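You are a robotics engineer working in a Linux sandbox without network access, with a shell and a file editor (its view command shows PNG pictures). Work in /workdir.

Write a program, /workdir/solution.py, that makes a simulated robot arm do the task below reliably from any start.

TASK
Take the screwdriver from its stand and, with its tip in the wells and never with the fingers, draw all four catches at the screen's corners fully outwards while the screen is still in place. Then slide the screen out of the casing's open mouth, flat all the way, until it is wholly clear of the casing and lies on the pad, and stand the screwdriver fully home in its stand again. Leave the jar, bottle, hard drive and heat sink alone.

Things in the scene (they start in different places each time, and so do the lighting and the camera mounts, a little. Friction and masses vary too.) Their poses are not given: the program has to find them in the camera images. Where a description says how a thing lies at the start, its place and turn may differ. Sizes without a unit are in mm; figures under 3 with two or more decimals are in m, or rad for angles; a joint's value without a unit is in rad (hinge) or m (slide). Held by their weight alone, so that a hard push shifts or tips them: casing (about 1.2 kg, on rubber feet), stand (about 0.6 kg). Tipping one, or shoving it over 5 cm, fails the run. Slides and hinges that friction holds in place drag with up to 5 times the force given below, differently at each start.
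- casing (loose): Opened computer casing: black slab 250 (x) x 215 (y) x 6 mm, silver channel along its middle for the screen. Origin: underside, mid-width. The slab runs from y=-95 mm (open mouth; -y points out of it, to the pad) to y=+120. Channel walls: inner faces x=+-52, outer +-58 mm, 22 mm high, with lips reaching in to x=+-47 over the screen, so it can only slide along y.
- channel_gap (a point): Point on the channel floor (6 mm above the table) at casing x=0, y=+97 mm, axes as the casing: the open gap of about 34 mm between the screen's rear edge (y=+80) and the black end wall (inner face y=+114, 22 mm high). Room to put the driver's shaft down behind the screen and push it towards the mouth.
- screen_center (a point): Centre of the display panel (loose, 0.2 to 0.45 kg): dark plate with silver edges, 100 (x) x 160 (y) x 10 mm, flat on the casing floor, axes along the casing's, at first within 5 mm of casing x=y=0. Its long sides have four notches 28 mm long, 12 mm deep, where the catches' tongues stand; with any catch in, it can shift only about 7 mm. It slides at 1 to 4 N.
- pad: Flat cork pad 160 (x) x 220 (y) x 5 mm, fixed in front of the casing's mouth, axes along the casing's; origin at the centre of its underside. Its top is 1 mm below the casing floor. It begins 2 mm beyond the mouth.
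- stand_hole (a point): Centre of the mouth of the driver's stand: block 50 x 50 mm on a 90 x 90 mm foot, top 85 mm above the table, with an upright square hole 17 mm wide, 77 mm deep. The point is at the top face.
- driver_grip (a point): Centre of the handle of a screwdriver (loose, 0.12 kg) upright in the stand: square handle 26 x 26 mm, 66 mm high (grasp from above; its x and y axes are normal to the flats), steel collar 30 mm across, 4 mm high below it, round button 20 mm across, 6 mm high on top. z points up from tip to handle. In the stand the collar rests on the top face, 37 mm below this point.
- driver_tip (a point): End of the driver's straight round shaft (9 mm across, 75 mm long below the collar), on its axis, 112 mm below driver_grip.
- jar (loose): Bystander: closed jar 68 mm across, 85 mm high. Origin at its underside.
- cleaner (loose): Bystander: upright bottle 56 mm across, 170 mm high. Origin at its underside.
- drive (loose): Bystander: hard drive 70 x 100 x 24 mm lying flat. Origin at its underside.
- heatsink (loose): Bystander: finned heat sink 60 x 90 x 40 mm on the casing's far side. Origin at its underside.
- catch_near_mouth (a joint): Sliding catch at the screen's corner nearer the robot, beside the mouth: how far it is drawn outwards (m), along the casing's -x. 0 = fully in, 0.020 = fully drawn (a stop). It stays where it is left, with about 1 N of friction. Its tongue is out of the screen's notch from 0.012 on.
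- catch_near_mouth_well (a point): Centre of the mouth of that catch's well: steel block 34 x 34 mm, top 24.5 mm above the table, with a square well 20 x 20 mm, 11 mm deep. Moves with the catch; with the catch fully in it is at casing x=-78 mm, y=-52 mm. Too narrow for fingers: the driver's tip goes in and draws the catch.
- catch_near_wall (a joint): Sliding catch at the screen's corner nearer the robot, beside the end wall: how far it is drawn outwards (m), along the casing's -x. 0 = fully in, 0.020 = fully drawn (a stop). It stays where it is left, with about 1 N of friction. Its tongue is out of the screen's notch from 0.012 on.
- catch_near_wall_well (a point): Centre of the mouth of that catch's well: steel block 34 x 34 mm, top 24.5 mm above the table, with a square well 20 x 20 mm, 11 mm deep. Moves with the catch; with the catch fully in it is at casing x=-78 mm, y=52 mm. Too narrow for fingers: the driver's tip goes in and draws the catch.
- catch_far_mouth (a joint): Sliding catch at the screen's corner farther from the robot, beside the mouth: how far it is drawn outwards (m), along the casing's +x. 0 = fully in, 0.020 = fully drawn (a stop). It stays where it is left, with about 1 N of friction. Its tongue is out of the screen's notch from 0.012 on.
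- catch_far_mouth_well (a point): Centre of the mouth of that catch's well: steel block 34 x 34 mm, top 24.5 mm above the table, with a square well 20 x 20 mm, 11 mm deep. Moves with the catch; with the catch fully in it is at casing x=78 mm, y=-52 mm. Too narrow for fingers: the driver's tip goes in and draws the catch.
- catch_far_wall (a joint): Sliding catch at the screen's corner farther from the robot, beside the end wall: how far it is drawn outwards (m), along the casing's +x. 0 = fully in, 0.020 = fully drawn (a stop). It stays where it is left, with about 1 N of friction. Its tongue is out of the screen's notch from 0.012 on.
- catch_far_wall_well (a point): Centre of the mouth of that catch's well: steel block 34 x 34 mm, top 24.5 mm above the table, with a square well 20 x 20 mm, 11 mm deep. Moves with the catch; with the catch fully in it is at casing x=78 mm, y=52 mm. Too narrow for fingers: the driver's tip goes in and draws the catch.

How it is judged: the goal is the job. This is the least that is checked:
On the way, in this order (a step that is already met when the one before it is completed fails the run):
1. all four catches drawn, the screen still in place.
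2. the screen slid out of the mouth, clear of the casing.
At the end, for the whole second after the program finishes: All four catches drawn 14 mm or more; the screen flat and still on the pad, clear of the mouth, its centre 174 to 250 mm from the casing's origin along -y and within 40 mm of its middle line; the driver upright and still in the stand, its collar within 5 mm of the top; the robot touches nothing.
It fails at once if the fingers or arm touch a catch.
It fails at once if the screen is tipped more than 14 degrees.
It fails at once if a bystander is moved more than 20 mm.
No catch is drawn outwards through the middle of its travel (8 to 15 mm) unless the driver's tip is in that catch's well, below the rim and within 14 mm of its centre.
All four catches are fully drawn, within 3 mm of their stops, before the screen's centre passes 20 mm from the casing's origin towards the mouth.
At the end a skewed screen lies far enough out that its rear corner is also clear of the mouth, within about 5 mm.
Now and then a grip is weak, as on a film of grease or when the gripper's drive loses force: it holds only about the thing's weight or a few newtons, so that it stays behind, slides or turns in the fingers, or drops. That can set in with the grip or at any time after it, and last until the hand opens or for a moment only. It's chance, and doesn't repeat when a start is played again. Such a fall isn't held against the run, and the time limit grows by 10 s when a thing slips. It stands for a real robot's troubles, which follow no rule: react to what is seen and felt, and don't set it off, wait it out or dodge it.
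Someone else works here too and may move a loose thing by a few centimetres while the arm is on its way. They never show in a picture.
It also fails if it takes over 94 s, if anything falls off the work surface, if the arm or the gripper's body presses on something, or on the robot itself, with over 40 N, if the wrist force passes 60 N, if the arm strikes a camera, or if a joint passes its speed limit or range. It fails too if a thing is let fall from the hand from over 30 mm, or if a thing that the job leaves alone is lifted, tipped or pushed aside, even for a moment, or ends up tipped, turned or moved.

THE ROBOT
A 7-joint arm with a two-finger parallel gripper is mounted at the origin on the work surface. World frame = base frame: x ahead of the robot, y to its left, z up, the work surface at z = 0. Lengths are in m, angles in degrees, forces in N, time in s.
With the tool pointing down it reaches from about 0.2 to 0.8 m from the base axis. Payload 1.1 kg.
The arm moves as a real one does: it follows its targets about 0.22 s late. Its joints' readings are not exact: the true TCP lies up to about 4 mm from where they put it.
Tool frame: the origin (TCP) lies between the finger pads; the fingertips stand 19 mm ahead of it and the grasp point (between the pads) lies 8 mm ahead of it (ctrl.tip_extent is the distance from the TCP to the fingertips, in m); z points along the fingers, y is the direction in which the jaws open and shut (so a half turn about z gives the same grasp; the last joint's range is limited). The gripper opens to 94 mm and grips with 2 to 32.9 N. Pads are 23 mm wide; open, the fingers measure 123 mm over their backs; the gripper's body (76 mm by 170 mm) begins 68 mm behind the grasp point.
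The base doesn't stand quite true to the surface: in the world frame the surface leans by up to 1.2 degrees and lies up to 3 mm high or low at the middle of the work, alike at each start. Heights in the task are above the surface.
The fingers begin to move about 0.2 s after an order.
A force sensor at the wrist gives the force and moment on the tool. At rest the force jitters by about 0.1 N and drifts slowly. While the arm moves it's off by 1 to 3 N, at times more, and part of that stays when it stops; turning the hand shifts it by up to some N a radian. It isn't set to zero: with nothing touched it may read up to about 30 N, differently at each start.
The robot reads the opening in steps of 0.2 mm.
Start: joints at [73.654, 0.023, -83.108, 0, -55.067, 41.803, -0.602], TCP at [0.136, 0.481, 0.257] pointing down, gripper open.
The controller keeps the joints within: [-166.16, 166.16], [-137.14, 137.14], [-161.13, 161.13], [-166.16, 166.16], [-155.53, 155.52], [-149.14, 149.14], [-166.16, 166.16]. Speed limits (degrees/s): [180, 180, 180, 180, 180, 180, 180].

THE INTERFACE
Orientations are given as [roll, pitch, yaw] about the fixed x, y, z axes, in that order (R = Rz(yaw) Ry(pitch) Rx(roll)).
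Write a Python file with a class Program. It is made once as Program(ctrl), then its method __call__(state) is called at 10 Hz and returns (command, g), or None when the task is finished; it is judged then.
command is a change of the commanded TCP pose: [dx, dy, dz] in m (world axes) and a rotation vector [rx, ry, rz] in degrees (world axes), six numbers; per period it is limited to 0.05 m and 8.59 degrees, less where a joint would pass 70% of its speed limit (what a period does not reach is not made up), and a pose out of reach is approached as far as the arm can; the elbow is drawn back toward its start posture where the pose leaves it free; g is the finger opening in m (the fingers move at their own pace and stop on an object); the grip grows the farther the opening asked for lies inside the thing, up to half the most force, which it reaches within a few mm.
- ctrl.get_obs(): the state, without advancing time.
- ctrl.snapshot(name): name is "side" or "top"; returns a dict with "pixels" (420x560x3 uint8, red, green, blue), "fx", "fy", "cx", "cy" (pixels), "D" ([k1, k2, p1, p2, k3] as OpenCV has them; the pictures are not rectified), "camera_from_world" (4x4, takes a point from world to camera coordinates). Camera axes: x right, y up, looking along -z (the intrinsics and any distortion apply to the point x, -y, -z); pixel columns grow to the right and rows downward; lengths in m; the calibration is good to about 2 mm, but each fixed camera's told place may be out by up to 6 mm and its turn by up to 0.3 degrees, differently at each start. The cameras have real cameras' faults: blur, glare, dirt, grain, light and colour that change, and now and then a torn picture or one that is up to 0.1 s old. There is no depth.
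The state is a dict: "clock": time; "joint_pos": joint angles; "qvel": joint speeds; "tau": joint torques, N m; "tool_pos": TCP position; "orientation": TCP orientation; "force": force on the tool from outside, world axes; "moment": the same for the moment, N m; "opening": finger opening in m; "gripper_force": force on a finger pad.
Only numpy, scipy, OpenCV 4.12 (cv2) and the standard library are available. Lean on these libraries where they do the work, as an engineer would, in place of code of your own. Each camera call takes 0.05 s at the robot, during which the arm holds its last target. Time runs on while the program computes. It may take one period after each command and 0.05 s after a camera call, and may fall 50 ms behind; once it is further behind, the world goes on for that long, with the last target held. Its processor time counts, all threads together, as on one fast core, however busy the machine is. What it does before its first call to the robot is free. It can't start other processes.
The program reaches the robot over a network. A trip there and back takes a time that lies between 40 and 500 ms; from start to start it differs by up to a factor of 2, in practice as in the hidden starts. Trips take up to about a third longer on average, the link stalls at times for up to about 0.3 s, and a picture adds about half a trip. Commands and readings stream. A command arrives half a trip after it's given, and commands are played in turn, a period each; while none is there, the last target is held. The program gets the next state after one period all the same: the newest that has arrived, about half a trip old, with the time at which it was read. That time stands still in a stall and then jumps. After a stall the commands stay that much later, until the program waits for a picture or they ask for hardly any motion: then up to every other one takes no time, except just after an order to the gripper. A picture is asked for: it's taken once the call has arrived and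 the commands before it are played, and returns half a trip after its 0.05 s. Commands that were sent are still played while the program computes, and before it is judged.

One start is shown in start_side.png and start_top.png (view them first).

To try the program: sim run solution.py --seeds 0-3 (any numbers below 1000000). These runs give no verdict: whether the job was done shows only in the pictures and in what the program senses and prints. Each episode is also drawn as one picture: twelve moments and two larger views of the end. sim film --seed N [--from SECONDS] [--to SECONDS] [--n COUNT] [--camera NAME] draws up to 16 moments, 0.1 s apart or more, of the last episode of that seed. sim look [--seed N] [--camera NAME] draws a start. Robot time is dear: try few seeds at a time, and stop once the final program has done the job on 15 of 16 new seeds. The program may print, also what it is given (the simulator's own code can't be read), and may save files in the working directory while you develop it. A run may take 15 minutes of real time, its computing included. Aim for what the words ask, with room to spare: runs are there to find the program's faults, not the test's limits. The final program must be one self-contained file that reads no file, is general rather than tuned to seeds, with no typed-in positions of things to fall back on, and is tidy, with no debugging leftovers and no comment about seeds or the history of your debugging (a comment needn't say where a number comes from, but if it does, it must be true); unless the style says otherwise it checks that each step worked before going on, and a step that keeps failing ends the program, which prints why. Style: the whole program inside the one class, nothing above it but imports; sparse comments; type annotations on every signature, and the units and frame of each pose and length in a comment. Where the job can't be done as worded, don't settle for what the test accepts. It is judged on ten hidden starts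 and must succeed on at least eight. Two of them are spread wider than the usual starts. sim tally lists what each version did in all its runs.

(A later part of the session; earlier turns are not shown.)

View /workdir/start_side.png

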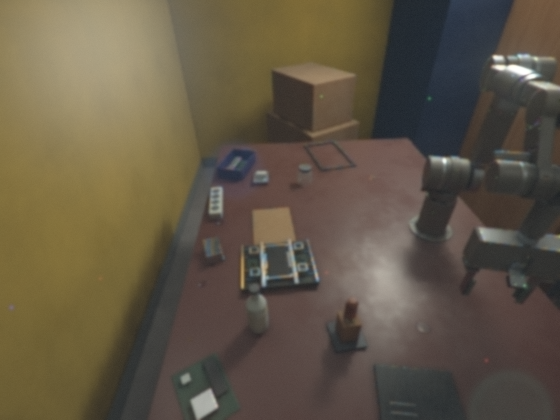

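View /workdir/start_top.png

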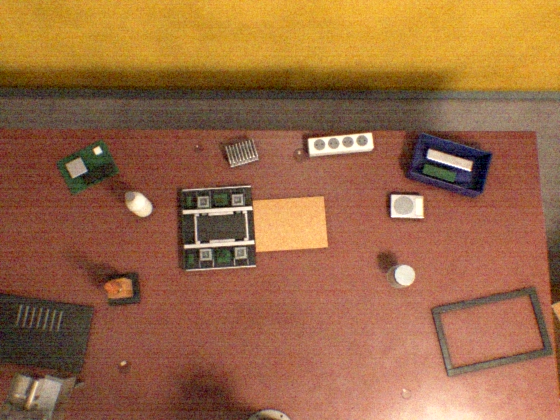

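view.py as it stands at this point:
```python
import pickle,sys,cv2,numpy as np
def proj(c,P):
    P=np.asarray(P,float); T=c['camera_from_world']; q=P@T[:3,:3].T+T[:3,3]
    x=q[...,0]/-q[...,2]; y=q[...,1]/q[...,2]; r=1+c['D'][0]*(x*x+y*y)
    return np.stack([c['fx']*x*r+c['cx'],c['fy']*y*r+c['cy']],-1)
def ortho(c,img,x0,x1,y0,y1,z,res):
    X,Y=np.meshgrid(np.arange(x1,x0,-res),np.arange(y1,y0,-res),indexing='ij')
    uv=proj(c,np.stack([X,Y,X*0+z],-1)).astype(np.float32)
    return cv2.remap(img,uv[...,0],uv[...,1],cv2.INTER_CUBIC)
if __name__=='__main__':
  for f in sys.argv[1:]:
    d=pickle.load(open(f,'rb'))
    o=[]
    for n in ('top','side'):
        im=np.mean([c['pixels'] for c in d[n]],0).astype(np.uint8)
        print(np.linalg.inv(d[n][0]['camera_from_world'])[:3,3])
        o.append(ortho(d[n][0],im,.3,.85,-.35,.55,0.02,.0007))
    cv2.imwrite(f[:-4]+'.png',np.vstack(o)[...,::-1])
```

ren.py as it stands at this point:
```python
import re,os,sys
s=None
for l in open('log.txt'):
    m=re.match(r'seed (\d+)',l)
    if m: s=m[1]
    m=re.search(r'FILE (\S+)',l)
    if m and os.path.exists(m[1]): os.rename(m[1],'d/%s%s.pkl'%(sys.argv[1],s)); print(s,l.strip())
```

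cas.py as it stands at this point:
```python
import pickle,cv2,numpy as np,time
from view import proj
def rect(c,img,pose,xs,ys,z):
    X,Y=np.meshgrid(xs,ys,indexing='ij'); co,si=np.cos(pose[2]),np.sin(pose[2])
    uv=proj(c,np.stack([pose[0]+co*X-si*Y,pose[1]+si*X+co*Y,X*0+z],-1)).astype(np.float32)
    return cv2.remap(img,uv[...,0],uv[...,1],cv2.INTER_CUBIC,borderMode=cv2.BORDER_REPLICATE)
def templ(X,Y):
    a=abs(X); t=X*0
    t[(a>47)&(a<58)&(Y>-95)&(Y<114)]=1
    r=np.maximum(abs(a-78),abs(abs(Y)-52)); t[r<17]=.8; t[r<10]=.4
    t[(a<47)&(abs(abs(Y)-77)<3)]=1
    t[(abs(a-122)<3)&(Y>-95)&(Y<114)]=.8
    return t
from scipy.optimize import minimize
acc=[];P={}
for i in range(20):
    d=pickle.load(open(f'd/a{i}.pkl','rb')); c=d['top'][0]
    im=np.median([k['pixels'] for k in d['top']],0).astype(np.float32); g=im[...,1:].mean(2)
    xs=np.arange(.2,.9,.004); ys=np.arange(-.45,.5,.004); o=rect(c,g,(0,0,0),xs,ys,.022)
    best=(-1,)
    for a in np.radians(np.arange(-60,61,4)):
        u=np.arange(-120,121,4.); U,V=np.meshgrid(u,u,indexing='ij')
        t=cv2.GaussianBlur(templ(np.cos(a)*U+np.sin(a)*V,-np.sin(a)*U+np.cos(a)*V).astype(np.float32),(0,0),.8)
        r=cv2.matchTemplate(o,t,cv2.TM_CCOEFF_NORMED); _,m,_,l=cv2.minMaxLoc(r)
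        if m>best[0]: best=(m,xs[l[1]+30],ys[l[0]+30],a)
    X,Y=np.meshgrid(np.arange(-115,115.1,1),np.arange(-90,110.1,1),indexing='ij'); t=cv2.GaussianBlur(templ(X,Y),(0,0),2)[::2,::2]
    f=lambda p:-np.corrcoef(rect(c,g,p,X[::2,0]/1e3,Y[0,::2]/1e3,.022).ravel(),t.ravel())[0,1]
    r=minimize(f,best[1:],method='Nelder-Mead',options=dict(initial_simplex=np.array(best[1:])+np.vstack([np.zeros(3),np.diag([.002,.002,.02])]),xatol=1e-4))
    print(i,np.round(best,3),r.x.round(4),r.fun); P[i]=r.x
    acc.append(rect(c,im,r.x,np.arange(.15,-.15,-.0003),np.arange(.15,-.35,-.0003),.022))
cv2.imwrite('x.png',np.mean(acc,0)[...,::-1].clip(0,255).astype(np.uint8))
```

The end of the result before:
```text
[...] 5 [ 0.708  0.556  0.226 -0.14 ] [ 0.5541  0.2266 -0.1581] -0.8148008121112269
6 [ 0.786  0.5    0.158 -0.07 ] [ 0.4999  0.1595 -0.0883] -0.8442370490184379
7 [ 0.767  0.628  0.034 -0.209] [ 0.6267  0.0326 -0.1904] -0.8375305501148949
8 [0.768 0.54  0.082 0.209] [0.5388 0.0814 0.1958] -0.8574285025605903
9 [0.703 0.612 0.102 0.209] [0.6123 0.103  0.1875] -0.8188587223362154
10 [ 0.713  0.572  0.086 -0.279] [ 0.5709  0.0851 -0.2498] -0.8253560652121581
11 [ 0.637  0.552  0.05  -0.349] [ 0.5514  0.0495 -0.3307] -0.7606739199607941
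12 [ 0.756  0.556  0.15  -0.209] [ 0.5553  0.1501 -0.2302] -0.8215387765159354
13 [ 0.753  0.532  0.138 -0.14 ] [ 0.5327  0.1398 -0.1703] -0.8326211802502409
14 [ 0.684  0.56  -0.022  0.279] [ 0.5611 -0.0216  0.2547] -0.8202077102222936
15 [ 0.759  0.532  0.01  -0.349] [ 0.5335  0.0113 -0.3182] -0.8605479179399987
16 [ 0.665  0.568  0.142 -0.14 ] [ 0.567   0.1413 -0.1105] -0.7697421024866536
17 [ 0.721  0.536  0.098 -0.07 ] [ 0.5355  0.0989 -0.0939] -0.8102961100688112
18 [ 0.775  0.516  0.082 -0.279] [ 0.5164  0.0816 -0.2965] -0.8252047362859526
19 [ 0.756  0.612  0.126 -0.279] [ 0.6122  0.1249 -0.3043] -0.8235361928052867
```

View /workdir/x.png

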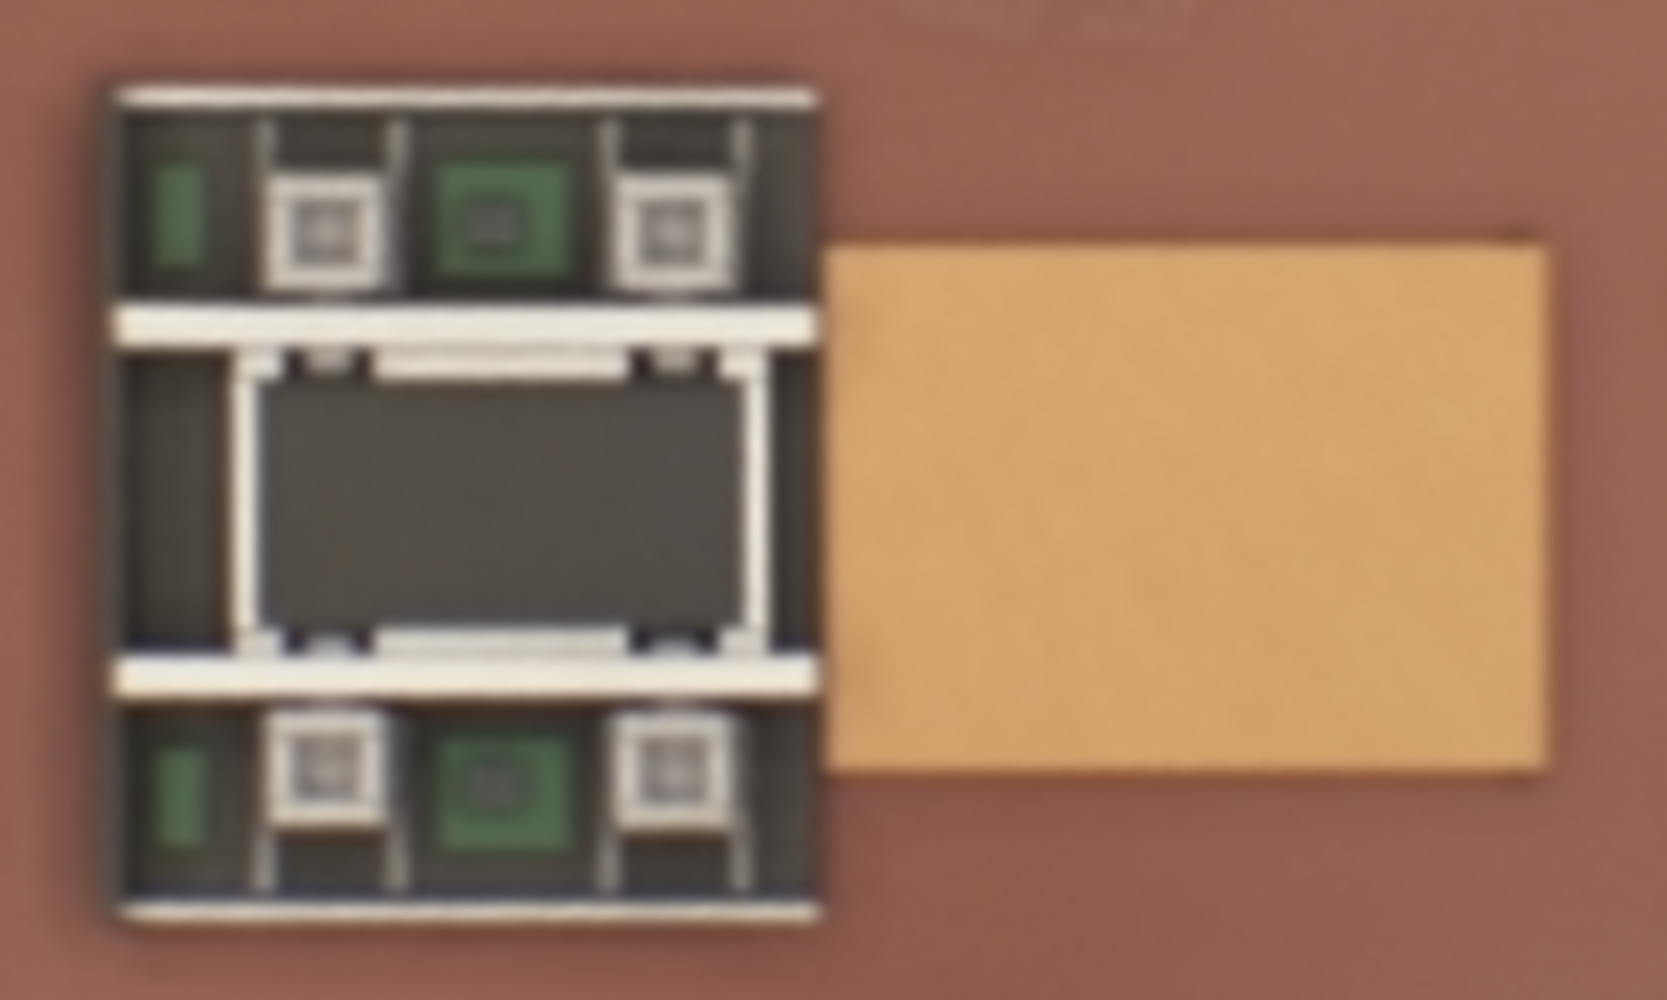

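```bash
cd /workdir; cat > st.py <<'E'
import pickle,cv2,numpy as np,time
from view import proj
from scipy.optimize import minimize
from scipy.ndimage import map_coordinates
def rect(c,img,pose,xs,ys,z):
    X,Y=np.meshgrid(xs,ys,indexing='ij'); co,si=np.cos(pose[2]),np.sin(pose[2])
    uv=proj(c,np.stack([pose[0]+co*X-si*Y,pose[1]+si*X+co*Y,X*0+z],-1)).astype(np.float32)
    return cv2.remap(img,uv[...,0],uv[...,1],cv2.INTER_LINEAR,borderMode=cv2.BORDER_REPLICATE)
BOX=[(.045,0,.008),(.025,.008,.085),(.013,.089,.155)]
def Rz(a): return np.array([[np.cos(a),-np.sin(a),0],[np.sin(a),np.cos(a),0],[0,0,1]])
def edges(c,pose,boxes):
    eye=Rz(-pose[2])@(np.linalg.inv(c['camera_from_world'])[:3,3]-[pose[0],pose[1],0])
    P=[];D=[]
    for h,z0,z1 in boxes:
        for k in range(4):
            R=Rz(k*np.pi/2)
            segs=[((h,-h,z1),(h,h,z1))]
            if z1-z0>.02: segs+=[((h,h,z0),(h,h,z1)),((h,-h,z0),(h,h,z0))]
            else:
                if (R@[1,0,0])@eye>h: segs=[((h,-h,z0),(h,h,z0))]
            for a,b in segs:
                a=R@a;b=R@b; L=np.linalg.norm(np.subtract(*proj(c,np.array([a,b])@Rz(pose[2]).T+[pose[0],pose[1],0]))); n=max(2,int(L/1.5))
                for t in (np.arange(n)+.5)/n: P.append(a+(b-a)*t); D.append((b-a)/np.linalg.norm(b-a))
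    P=np.array(P);D=np.array(D); v=eye-P; ok=np.ones(len(P),bool)
    for h,z0,z1 in boxes:
        t0=(np.array([-h,-h,z0])+3e-4-P)/v; t1=(np.array([h,h,z1])-3e-4-P)/v
        ok&=~(np.maximum(np.minimum(t0,t1).max(1),0)<np.maximum(t0,t1).min(1))
    return P[ok],D[ok]
def feat(im):
    l=np.log(cv2.GaussianBlur(im,(0,0),.7)+12)
    return np.dstack([l.mean(2)*.6,(l[...,0]-l[...,1])*1.5,(l[...,1]-l[...,2])*1.5])
def score(c,F,P,D,poses):
    co,si=np.cos(poses[:,2:3]),np.sin(poses[:,2:3])
    w=lambda Q:np.stack([poses[:,:1]+co*Q[:,0]-si*Q[:,1],poses[:,1:2]+si*Q[:,0]+co*Q[:,1],Q[:,2]+0*co],-1)
    u=proj(c,w(P)); t=proj(c,w(P+D*.001))-u; n=t[...,::-1]*[1,-1]/np.linalg.norm(t,axis=-1,keepdims=True)
    s=lambda q:cv2.remap(F,q.astype(np.float32),None,cv2.INTER_LINEAR,borderMode=cv2.BORDER_REPLICATE)
    g=np.linalg.norm(s(u+.8*n)-s(u-.8*n),axis=-1)
    return np.sqrt(g).mean(1)
def refine(c,F,pose,span,boxes=BOX):
    pose=np.array(pose)
    for sp,sa in span:
        P,D=edges(c,pose,boxes)
        G=np.stack(np.meshgrid(*[np.linspace(-1,1,7)]*3),-1).reshape(-1,3)*[sp,sp,sa]+pose
        s=score(c,F,P,D,G); pose=G[s.argmax()]
    return pose,s.max()
if __name__=='__main__':
  o=[]
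  for i in range(20):
    d=pickle.load(open(f'd/a{i}.pkl','rb')); t0=time.time()
    C={n:d[n][0] for n in ('top','side')}; I={n:np.median([k['pixels'] for k in d[n]],0).astype(np.float32) for n in C}; F={n:feat(I[n]) for n in C}
    xs=np.arange(.2,.78,.005); ys=np.arange(-.65,.65,.005)
    def blob(a,s1,s2): return cv2.GaussianBlur(a,(0,0),s1)-cv2.GaussianBlur(a,(0,0),s2)
    m1=blob(rect(C['top'],F['top'][...,2],(0,0,0),xs,ys,.07),3,9); m2=blob(rect(C['side'],F['side'][...,2],(0,0,0),xs,ys,.05),3,9)
    r=rect(C['top'],F['top'][...,1],(0,0,0),xs,ys,.008)
    m=np.maximum(m1,0)+np.maximum(m2,0)+np.minimum(m1,m2)
    res=[]
    for k in range(3):
        _,v,_,l=cv2.minMaxLoc(m); cv2.circle(m,l,12,-1,-1)
        rr=[refine(C['top'],F['top'],(xs[l[1]],ys[l[0]],a),[(.015,.2)]) for a in (-.52,0,.52)]
        p,s=max(rr,key=lambda r:r[1]); p,s=refine(C['top'],F['top'],p,[(.005,.1),(.0015,.03)])
        q,s2=refine(C['side'],F['side'],p,[(.018,.0),(.005,.1),(.002,.03)])
        res.append((v,s,s2,p,q,np.array([xs[l[1]],ys[l[0]]])))
    print(i,[np.round(r[:3],2).tolist() for r in res],res[0][3].round(3),(res[0][4]-res[0][3]).round(3),(res[0][5]-res[0][3][:2]).round(3),round(time.time()-t0,2))
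    t=[]
    for n,p in (('top',res[0][3]),('side',res[0][4])):
        uv=proj(C[n],[p[0],p[1],.07]); a=cv2.getRectSubPix(I[n].astype(np.uint8),(60,60),tuple(uv)).astype(float); a=(a/np.percentile(a,99.5)*255).clip(0,255).astype(np.uint8)
        a=cv2.resize(a,(240,240),interpolation=cv2.INTER_CUBIC)
        P,D=edges(C[n],p,BOX)
        for u in (proj(C[n],P@Rz(p[2]).T+[p[0],p[1],0])-uv)*4+119.5: cv2.circle(a,tuple(np.round(u).astype(int)),1,(0,255,255),-1)
        t.append(a)
    o.append(np.hstack(t))
  cv2.imwrite('x.png',np.vstack([np.hstack(o[k:k+4]) for k in range(0,20,4)])[...,::-1])
E
python3 st.py
```

View /workdir/x.png

```text
0 [[0.77, 0.4, 0.35], [0.54, 0.22, 0.29], [0.53, 0.4, 0.35]] [ 0.801 -0.486  0.19 ] [-0.015  0.017  0.12 ] [-0.021  0.006] 0.25
1 [[0.76, 0.41, 0.34], [0.57, 0.24, 0.28], [0.54, 0.41, 0.3]] [ 0.767 -0.479  0.19 ] [0.016 0.021 0.13 ] [ 0.013 -0.016] 0.23
2 [[0.8, 0.37, 0.28], [0.57, 0.5, 0.32], [0.5, 0.36, 0.32]] [ 0.716 -0.64   0.567] [ 0.025  0.025 -0.003] [-0.015 -0.01 ] 0.22
3 [[0.86, 0.48, 0.37], [0.59, 0.26, 0.3], [0.53, 0.32, 0.29]] [ 0.8   -0.512 -0.73 ] [0.02  0.025 0.13 ] [-0.02   0.007] 0.23
4 [[0.82, 0.46, 0.38], [0.64, 0.43, 0.35], [0.61, 0.24, 0.3]] [ 0.798 -0.499  0.19 ] [-0.008  0.025  0.1  ] [-0.018  0.014] 0.24
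5 [[0.81, 0.38, 0.34], [0.58, 0.22, 0.28], [0.47, 0.41, 0.31]] [ 0.802 -0.495  0.257] [-0.012  0.025  0.07 ] [-0.021  0.005] 0.22
6 [[0.85, 0.49, 0.35], [0.66, 0.3, 0.27], [0.52, 0.43, 0.33]] [ 0.799 -0.515  0.487] [0.004 0.003 0.13 ] [-0.019  0.015] 0.23
7 [[0.73, 0.49, 0.31], [0.63, 0.5, 0.32], [0.57, 0.3, 0.26]] [ 0.764 -0.484  0.34 ] [0.024 0.019 0.12 ] [ 0.016 -0.016] 0.23
8 [[0.77, 0.43, 0.32], [0.54, 0.23, 0.28], [0.45, 0.45, 0.33]] [ 0.792 -0.528  0.377] [ 0.009 -0.007  0.053] [-0.012  0.018] 0.22
9 [[0.49, 0.3, 0.24], [0.45, 0.39, 0.31], [0.44, 0.4, 0.27]] [ 0.721 -0.64  -0.85 ] [0.025 0.025 0.12 ] [-0.016 -0.01 ] 0.22
10 [[0.64, 0.47, 0.28], [0.46, 0.42, 0.28], [0.45, 0.28, 0.24]] [ 0.802 -0.498  0.257] [0.019 0.025 0.13 ] [-0.021  0.014] 0.23
11 [[0.41, 0.34, 0.31], [0.39, 0.29, 0.31], [0.33, 0.18, 0.25]] [0.482 0.507 0.01 ] [ 0.013 -0.008  0.01 ] [0.003 0.003] 0.23
12 [[0.67, 0.44, 0.35], [0.51, 0.4, 0.37], [0.44, 0.33, 0.3]] [0.554 0.445 0.01 ] [-0.004 -0.009 -0.01 ] [-0.004  0.01 ] 0.23
13 [[0.79, 0.37, 0.36], [0.57, 0.27, 0.3], [0.4, 0.28, 0.29]] [ 0.772 -0.484  0.51 ] [ 0.017  0.014 -0.12 ] [ 0.008 -0.016] 0.22
14 [[0.52, 0.34, 0.32], [0.46, 0.42, 0.32], [0.29, 0.25, 0.18]] [ 0.798 -0.521  0.257] [0.019 0.012 0.043] [-0.018  0.021] 0.22
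15 [[0.68, 0.45, 0.36], [0.31, 0.28, 0.2], [0.27, 0.3, 0.21]] [0.568 0.326 0.343] [-0.002 -0.005 -0.02 ] [-0.008  0.009] 0.24
16 [[0.6, 0.37, 0.36], [0.58, 0.41, 0.36], [0.34, 0.29, 0.25]] [0.498 0.442 0.2  ] [ 0.006 -0.005 -0.13 ] [0.002 0.013] 0.22
17 [[0.57, 0.3, 0.27], [0.51, 0.42, 0.31], [0.41, 0.45, 0.32]] [ 0.737 -0.629 -0.85 ] [ 0.025 -0.019  0.13 ] [-0.021 -0.021] 0.25
18 [[0.69, 0.42, 0.31], [0.48, 0.28, 0.23], [0.43, 0.41, 0.29]] [ 0.802 -0.494  0.423] [-0.001 -0.021  0.11 ] [-0.021  0.01 ] 0.25
19 [[0.73, 0.47, 0.35], [0.4, 0.36, 0.37], [0.38, 0.31, 0.17]] [ 0.467  0.439 -0.057] [ 0.002 -0.013 -0.057] [0.003 0.006] 0.26
```

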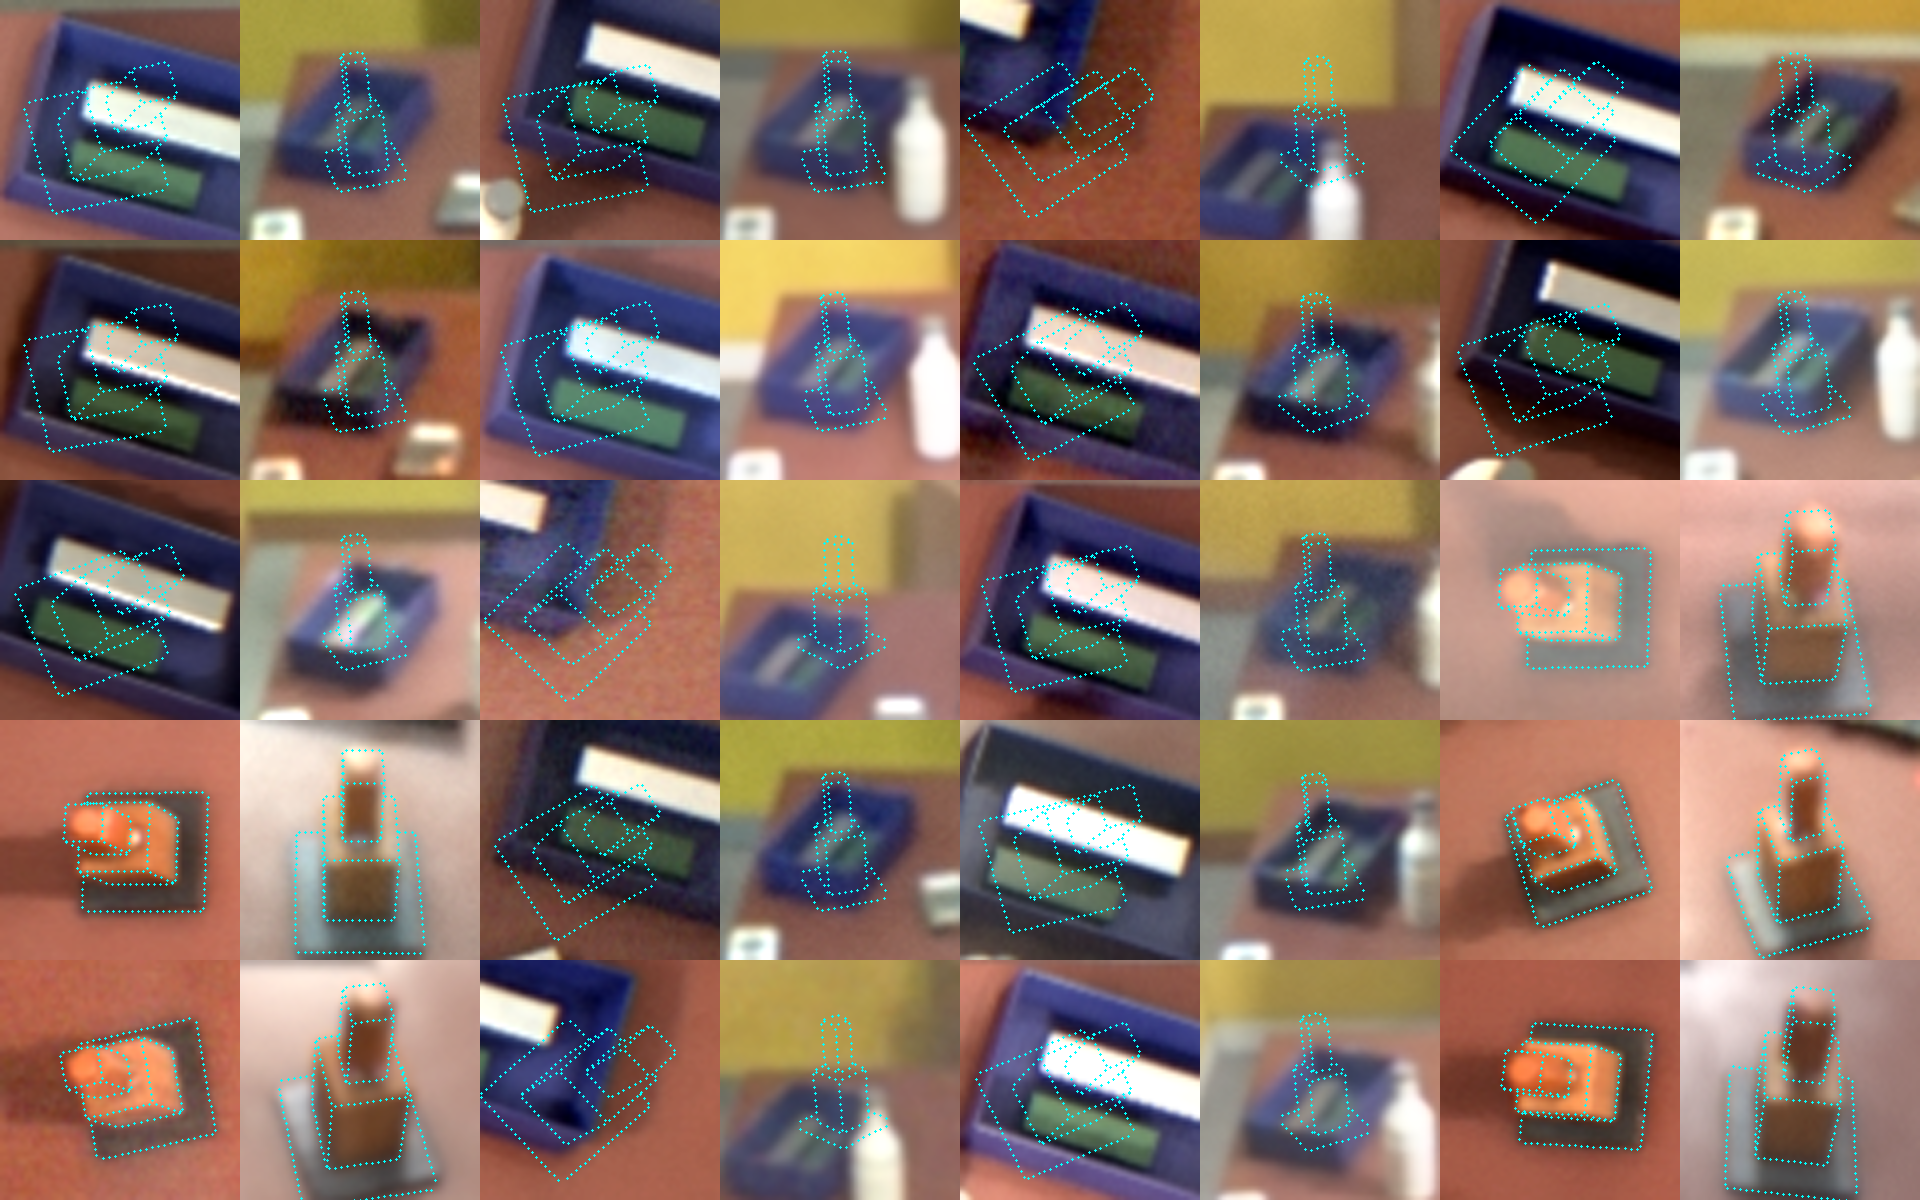

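```bash
cd /workdir; python3 - <<'E'
s=open('st.py').read()
s=s.replace("def blob(a,s1,s2): return","def blob(a,s1,s2): a=np.maximum(a-np.median(a),0); return")
s=s.replace("m=np.maximum(m1,0)+np.maximum(m2,0)+np.minimum(m1,m2)","m=m1+m2+2*np.minimum(m1,m2)")
s=s.replace("res.append((v,s,s2,","s=contrast(C['top'],F['top'],p); s2=contrast(C['side'],F['side'],q); res.append((v,s,s2,")
s=s.replace("if __name__","""def contrast(c,F,p,boxes=BOX):
    P,D=edges(c,p,boxes); a=np.arange(8)*np.pi/4+.3
    s=score(c,F,P,D,p+np.vstack([[0,0,0],np.c_[.011*np.cos(a),.011*np.sin(a),0*a]]))
    return s[0]/s[1:].mean()
if __name__""")
open('st.py','w').write(s)
E
python3 st.py
```

View /workdir/x.png

```text
0 [[0.58, 1.41, 1.22], [0.37, 1.01, 1.06], [0.35, 1.04, 1.06]] [0.496 0.345 0.047] [ 0.005 -0.015 -0.023] [0.005 0.005] 0.25
1 [[0.65, 1.41, 1.09], [0.34, 1.03, 1.07], [0.32, 1.08, 1.08]] [ 0.517 -0.455 -0.53 ] [-0.004  0.016  0.13 ] [-0.002 -0.005] 0.25
2 [[0.66, 1.35, 1.11], [0.33, 1.07, 1.07], [0.32, 1.05, 1.05]] [ 0.526 -0.438 -0.373] [0.004 0.021 0.063] [-0.    -0.012] 0.23
3 [[0.51, 1.4, 1.13], [0.31, 1.05, 1.04], [0.27, 1.16, 1.1]] [ 0.516 -0.33   0.033] [0.    0.002 0.043] [-0.006  0.001] 0.24
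4 [[0.77, 1.34, 1.22], [0.39, 1.07, 1.04], [0.29, 1.17, 1.05]] [ 0.482  0.373 -0.   ] [ 0.004  0.001 -0.01 ] [-0.002  0.007] 0.24
5 [[0.59, 1.45, 1.11], [0.24, 1.1, 1.09], [0.22, 1.2, 1.01]] [ 0.47  -0.388 -0.253] [0.004 0.012 0.01 ] [ 0.005 -0.017] 0.24
6 [[0.63, 1.35, 1.12], [0.38, 1.01, 1.04], [0.37, 1.04, 1.05]] [ 0.537 -0.314  0.363] [-0.001  0.014 -0.067] [0.003 0.01 ] 0.25
7 [[0.71, 1.41, 1.35], [0.31, 1.08, 1.03], [0.31, 1.11, 1.09]] [ 0.491  0.485 -0.233] [0.002 0.002 0.013] [0.005 0.011] 0.26
8 [[0.5, 1.36, 1.11], [0.4, 1.08, 1.02], [0.35, 1.04, 1.04]] [ 0.459 -0.358 -0.233] [0.003 0.011 0.077] [0.006 0.003] 0.25
9 [[0.51, 1.36, 1.11], [0.32, 1.04, 1.02], [0.31, 1.05, 1.06]] [ 0.522 -0.493 -0.42 ] [0.002 0.025 0.1  ] [0.003 0.008] 0.24
10 [[0.5, 1.43, 1.26], [0.4, 1.08, 1.06], [0.39, 1.1, 1.06]] [ 0.433  0.336 -0.157] [-0.002  0.002 -0.067] [0.002 0.009] 0.23
11 [[0.46, 1.39, 1.31], [0.32, 1.18, 1.07], [0.21, 1.09, 1.05]] [0.482 0.507 0.01 ] [ 0.013 -0.008  0.01 ] [0.003 0.003] 0.23
12 [[0.82, 1.36, 1.32], [0.44, 1.06, 1.06], [0.37, 1.1, 1.03]] [0.554 0.445 0.01 ] [-0.004 -0.009 -0.01 ] [-0.004  0.01 ] 0.26
13 [[0.39, 1.07, 1.09], [0.37, 1.03, 1.08], [0.35, 1.07, 1.09]] [0.535 0.032 0.42 ] [ 0.016 -0.013 -0.13 ] [ 0.015 -0.022] 0.27
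14 [[0.45, 1.45, 1.38], [0.31, 1.02, 1.06], [0.3, 1.0, 1.03]] [ 0.416  0.451 -0.44 ] [ 0.007 -0.01   0.043] [0.009 0.005] 0.26
15 [[0.85, 1.39, 1.26], [0.32, 1.1, 1.04], [0.31, 1.03, 1.03]] [0.568 0.326 0.343] [-0.002 -0.005 -0.02 ] [-0.008  0.009] 0.26
16 [[0.69, 1.28, 1.29], [0.37, 1.05, 1.07], [0.29, 1.14, 1.03]] [0.498 0.442 0.2  ] [ 0.006 -0.005 -0.13 ] [0.002 0.013] 0.27
17 [[0.54, 1.44, 1.23], [0.34, 1.08, 1.07], [0.33, 1.08, 1.07]] [0.364 0.352 0.11 ] [ 0.005 -0.015 -0.067] [ 0.001 -0.002] 0.27
18 [[0.45, 1.35, 1.26], [0.32, 1.02, 1.03], [0.29, 1.12, 1.06]] [0.45  0.446 0.253] [-0.002  0.    -0.1  ] [-0.005 -0.001] 0.28
19 [[0.91, 1.47, 1.33], [0.44, 1.06, 1.04], [0.4, 1.04, 1.07]] [ 0.467  0.439 -0.057] [ 0.002 -0.013 -0.057] [0.003 0.006] 0.28
```

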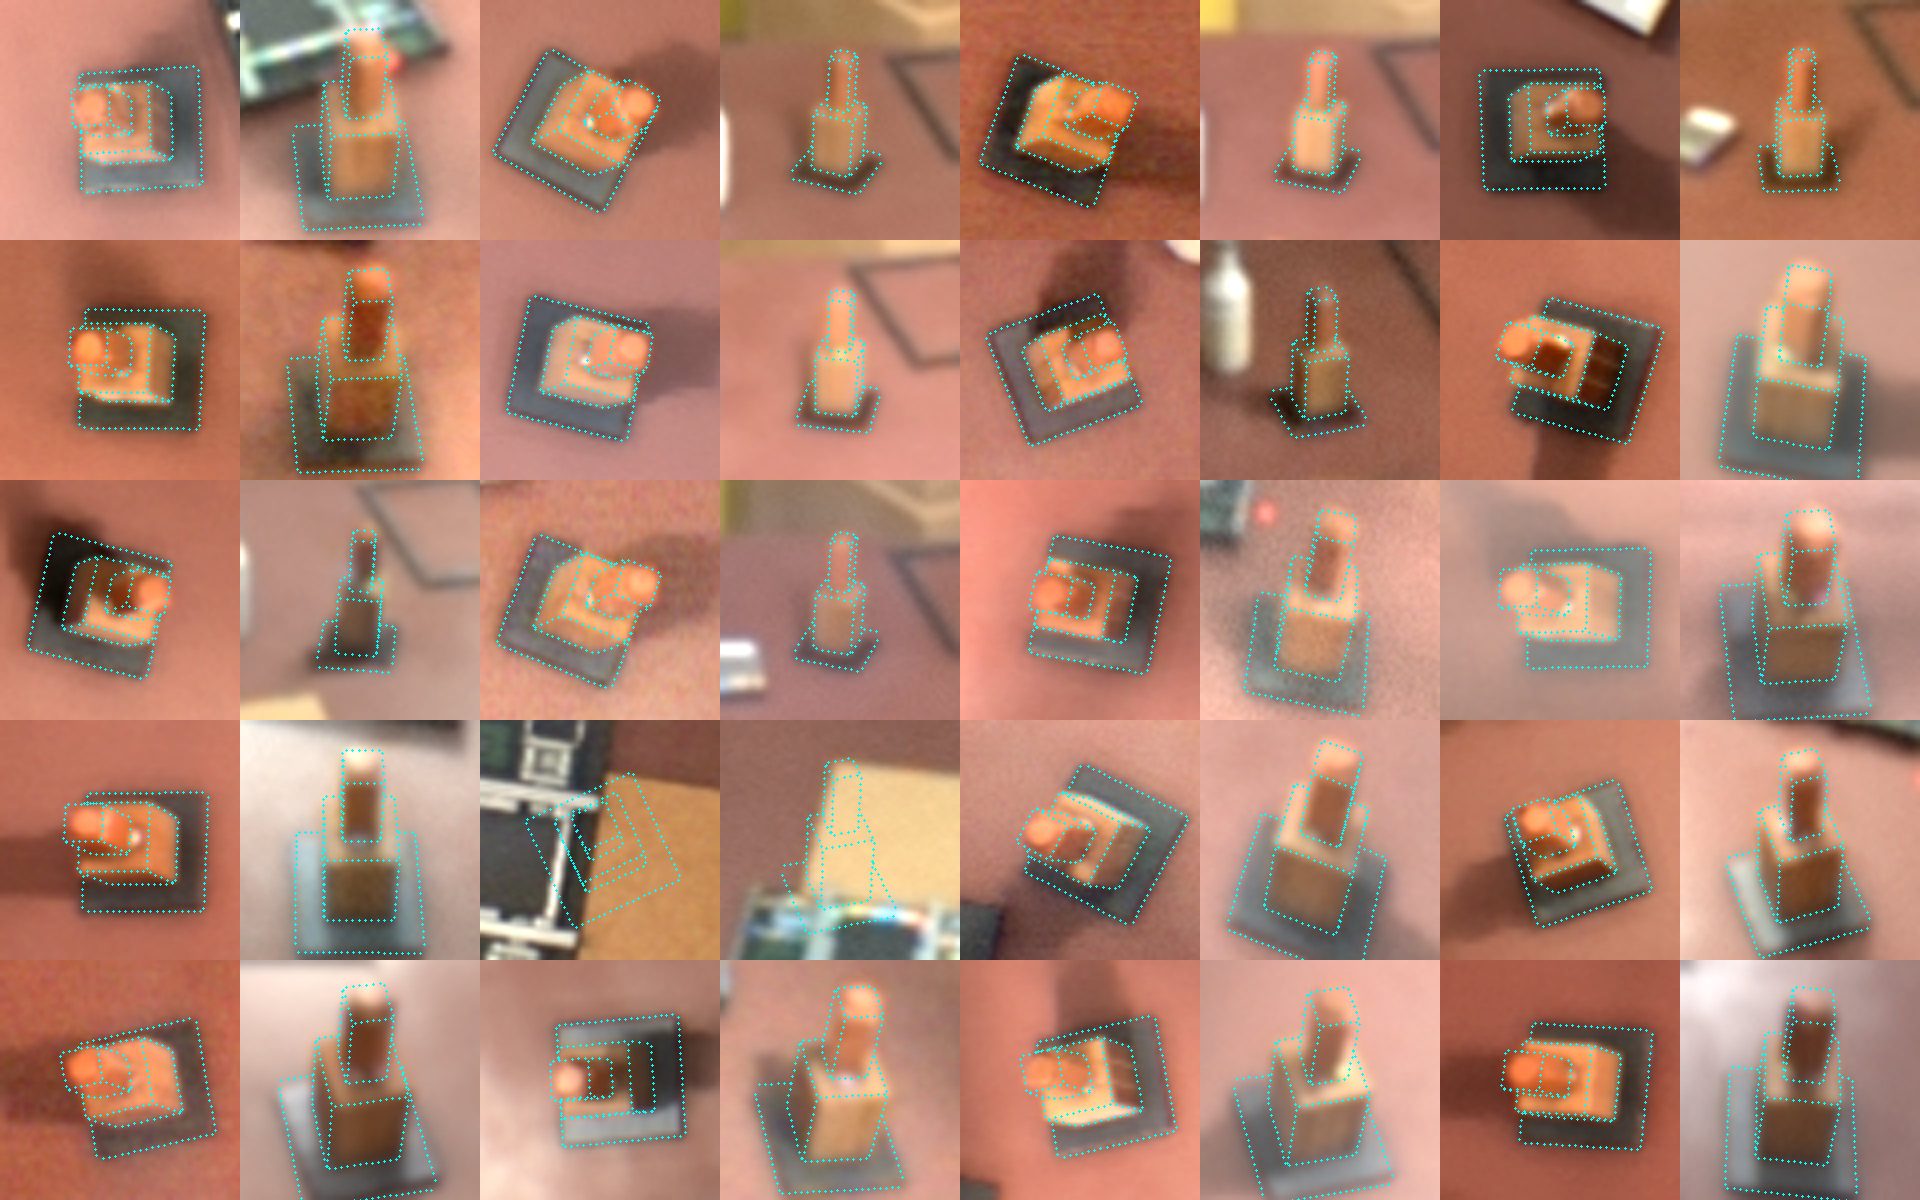

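```bash
cd /workdir; cat > base.py <<'E'
import pickle,os,time
import cv2,numpy as np
from scipy.optimize import minimize
from scipy.spatial.transform import Rotation as Rot
E
sed -n '3,6p' view.py >> base.py; sed -n '5,44p' st.py | sed '/^if __name__/,$d' >> base.py; python3 - <<'E'
s=open('st.py').read(); a=s.index('def rect'); b=s.index('if __name__')
v=open('view.py').read(); c=open('cas.py').read()
open('base.py','w').write('''import pickle,os,time
import cv2,numpy as np
from scipy.optimize import minimize
from scipy.spatial.transform import Rotation as Rot
'''+v[v.index('def proj'):v.index('def ortho')]+s[a:b]+c[c.index('def templ'):c.index('from scipy')]+'''
def casing(c,im):
    g=im[...,1:].mean(2)
    xs=np.arange(.2,.9,.004); ys=np.arange(-.45,.5,.004); o=rect(c,g,(0,0,0),xs,ys,.022)
    best=(-1,)
    for a in np.radians(np.arange(-40,41,4)):
        u=np.arange(-120,121,4.); U,V=np.meshgrid(u,u,indexing='ij')
        t=cv2.GaussianBlur(templ(np.cos(a)*U+np.sin(a)*V,-np.sin(a)*U+np.cos(a)*V).astype(np.float32),(0,0),.8)
        r=cv2.matchTemplate(o,t,cv2.TM_CCOEFF_NORMED); _,m,_,l=cv2.minMaxLoc(r)
        if m>best[0]: best=(m,xs[l[1]+30],ys[l[0]+30],a)
    X,Y=np.meshgrid(np.arange(-115,115.1,1),np.arange(-90,110.1,1),indexing='ij'); t=cv2.GaussianBlur(templ(X,Y),(0,0),2)[::2,::2]
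    f=lambda p:-np.corrcoef(rect(c,g,p,X[::2,0]/1e3,Y[0,::2]/1e3,.022).ravel(),t.ravel())[0,1]
    return minimize(f,best[1:],method='Nelder-Mead',options=dict(initial_simplex=np.array(best[1:])+np.vstack([np.zeros(3),np.diag([.002,.002,.02])]),xatol=1e-4)).x
def stand(C,I):
    F={n:feat(I[n]) for n in C}
    xs=np.arange(.2,.78,.005); ys=np.arange(-.65,.65,.005)
    def blob(a,s1,s2): a=np.maximum(a-np.median(a),0); return cv2.GaussianBlur(a,(0,0),s1)-cv2.GaussianBlur(a,(0,0),s2)
    m1=blob(rect(C['top'],F['top'][...,2],(0,0,0),xs,ys,.07),3,9); m2=blob(rect(C['side'],F['side'][...,2],(0,0,0),xs,ys,.05),3,9)
    m=m1+m2+2*np.minimum(m1,m2); _,v,_,l=cv2.minMaxLoc(m)
    rr=[refine(C['top'],F['top'],(xs[l[1]],ys[l[0]],a),[(.015,.2)]) for a in (-.52,0,.52)]
    p,s=max(rr,key=lambda r:r[1]); p,s=refine(C['top'],F['top'],p,[(.005,.1),(.0015,.03)])
    q,s2=refine(C['side'],F['side'],p,[(.018,.0),(.005,.1),(.002,.03)])
    A=0;b=0
    for n,w in (('top',p),('side',q)):
        e=np.linalg.inv(C[n]['camera_from_world'])[:3,3]; w=np.array([w[0],w[1],.06]); d=(w-e)/np.linalg.norm(w-e); M=np.eye(3)-np.outer(d,d); A=A+M; b=b+M@w
    return np.linalg.solve(A,b)-[0,0,.06],p,q
class Base:
    def __init__(s,ctrl):
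        s.c=ctrl; s.st=ctrl.get_obs(); s.p=s.st['tool_pos'].copy(); s.R=Rot.from_euler('xyz',s.st['orientation'],degrees=True); s.yaw=np.radians(s.st['orientation'][2]); s.g=.094
        s.log=[]; s.pics=[]; s.tag=''; s.gen=s.run()
    def __call__(s,st):
        s.st=st; s.log.append(dict(st,cmd=s.p.copy(),tag=s.tag,g=s.g))
        r=next(s.gen,None)
        if r is None:
            f='d/t%d.pkl'%(abs(s.log[0]['force'][0])*1e9); pickle.dump(dict(log=s.log,pics=s.pics),open(f,'wb')); print('FILE',f)
        return r
    def step(s,p,yaw):
        R=Rot.from_euler('xyz',[np.pi,0,yaw]); c=np.r_[p-s.p,(R*s.R.inv()).as_rotvec(degrees=True)]; s.p=np.array(p); s.R=R; s.yaw=yaw
        return c,s.g
    def wait(s,n):
        for i in range(n): yield s.step(s.p,s.yaw)
    def move(s,p,yaw=None,v=.3):
        p0,y0=s.p,s.yaw; yaw=y0 if yaw is None else yaw; p=np.array(p); L=np.linalg.norm(p-p0)
        n=int(np.ceil(10*max(1.5*L/v,1.5*abs(yaw-y0)/1.4,np.sqrt(6*L/1.0),.1)))
        for i in range(1,n+1):
            u=i/n; u=u*u*(3-2*u); yield s.step(p0+(p-p0)*u,y0+(yaw-y0)*u)
    def look(s,n=1):
        d={k:[s.c.snapshot(k) for i in range(n)] for k in ('top','side')}; d['obs']=s.c.get_obs(); d['tag']=s.tag; s.pics.append(d)
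        return {k:d[k][0] for k in ('top','side')},{k:np.median([x['pixels'] for x in d[k]],0).astype(np.float32) for k in ('top','side')}
    def probe(s,d,L,v,F):
        f0=s.st['force'].copy(); d=np.array(d)
        for i in range(int(L/v*10)):
            if -(s.st['force']-f0)@d>F: break
            yield s.step(s.p+d*v/10,s.yaw)
''')
E
cat > e1.py <<'E'
class Program(Base):
    def run(s):
        C,I=s.look(3); cas=casing(C['top'],I['top']); P,p,q=stand(C,I); print(cas,P,p,q)
        yaw=p[2]-np.pi/2 if P[1]>0 else p[2]-1.5*np.pi
        s.g=.06; s.tag='go'
        yield from s.move([.4,P[1]*.8,.28],p[2]-np.pi); yield from s.move(P+[0,0,.21]); yield from s.wait(8); s.look()
        s.tag='down'; yield from s.move(P+[0,0,.122]); yield from s.wait(8); s.look()
        s.tag='close1'
        for g in np.arange(.05,.019,-.002): s.g=g; yield from s.wait(1)
        yield from s.wait(10); s.look()
        s.tag='open1'; s.g=.06; yield from s.wait(8)
        s.tag='rot'; yield from s.move(s.p,yaw); yield from s.wait(8); s.look()
        s.tag='close2'; s.g=.01; yield from s.wait(15)
        s.tag='lift'; yield from s.move(s.p+[0,0,.11]); yield from s.wait(8); s.look()
        R=Rz(cas[2]); W=lambda x,y,z:R@[x,y,z+.104]+[cas[0],cas[1],0]
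        s.tag='carry'; yield from s.move(s.p+[0,0,.06]); yield from s.move(W(0,0,.19),cas[2]+(-np.pi/2 if P[1]>0 else -1.5*np.pi));yield from s.move(W(0,0,.04)); yield from s.wait(8); s.look()
        s.tag='pz'; yield from s.probe([0,0,-1],.04,.015,2); yield from s.wait(6); s.look()
        z=s.p[2]; s.tag='up'; yield from s.move(s.p+[0,0,.025]); yield from s.move(W(0,.097,0)*[1,1,0]+[0,0,z+.025]); yield from s.move(s.p-[0,0,.022]); yield from s.wait(8)
        s.tag='px'; yield from s.probe(R[:,0],.06,.015,2); yield from s.wait(6)
        s.tag='b'; yield from s.move(s.p-R[:,0]*.02); yield from s.wait(8)
        s.tag='py'; yield from s.probe(R[:,1],.03,.01,1.5); yield from s.wait(6)
        s.tag='b'; yield from s.move(s.p-R[:,1]*.01); yield from s.wait(8)
        s.tag='py2'; yield from s.probe(R[:,1],.03,.01,1.5); yield from s.wait(6)
        s.tag='b'; yield from s.move(s.p-R[:,1]*.01); yield from s.move(s.p+[0,0,.05]); yield from s.move(W(-.15,.15,.07)); yield from s.wait(4); s.look()
E
cat base.py e1.py > x1.py; sim run x1.py --seeds 0-1 | tee log.txt; python3 ren.py e
cat > plot.py <<'E'
import pickle,sys,numpy as np
d=pickle.load(open(sys.argv[1],'rb')); L=d['log']; f0=L[0]['force']; m0=L[0]['moment']
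np.set_printoptions(suppress=True,linewidth=200,formatter={'float':'{:7.2f}'.format})
a,b=(float(sys.argv[2]),float(sys.argv[3])) if len(sys.argv)>2 else (0,999)
for l in L:
  if a<=l['clock']<=b: print('%.2f %-6s'%(l['clock'],l['tag']),l['tool_pos']*1e3,(l['cmd']-l['tool_pos'])*1e3,l['force']-f0,(l['moment']-m0)*10,'%.1f %.1f'%(l['opening']*1e3,l['gripper_force']))
E
```

```text
seed 0: ran (43.91 s, 0.17 s of it while the program computed)
  peaks (forces smoothed over 0.04 s; joint_speed as a share of its limit): {'wrist_N': 16.64, 'joint_speed': 0.43}
  printed:
    [ 0.511074    0.16849175 -0.34251813] [ 0.51525055 -0.4574776  -0.00898876] [ 0.51716667 -0.4555     -0.53      ] [ 0.5135     -0.43983333 -0.4       ]
    FILE d/t2417830419.pkl
seed 1: ran (37.92 s, 0.2 s of it while the program computed)
  peaks (forces smoothed over 0.04 s; joint_speed as a share of its limit): {'wrist_N': 27.97, 'joint_speed': 0.43}
  printed:
    [0.55795103 0.14859614 0.3146345 ] [0.49817845 0.34108026 0.01241093] [0.4955     0.345      0.04666667] [0.5005     0.33033333 0.02333333]
    FILE d/t695955306.pkl
seed 0 drawn, picture: /workdir/pics/film_22_0.png
seed 1 drawn, picture: /workdir/pics/film_22_1.png
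2 run
0 FILE d/t2417830419.pkl
1 FILE d/t695955306.pkl
```

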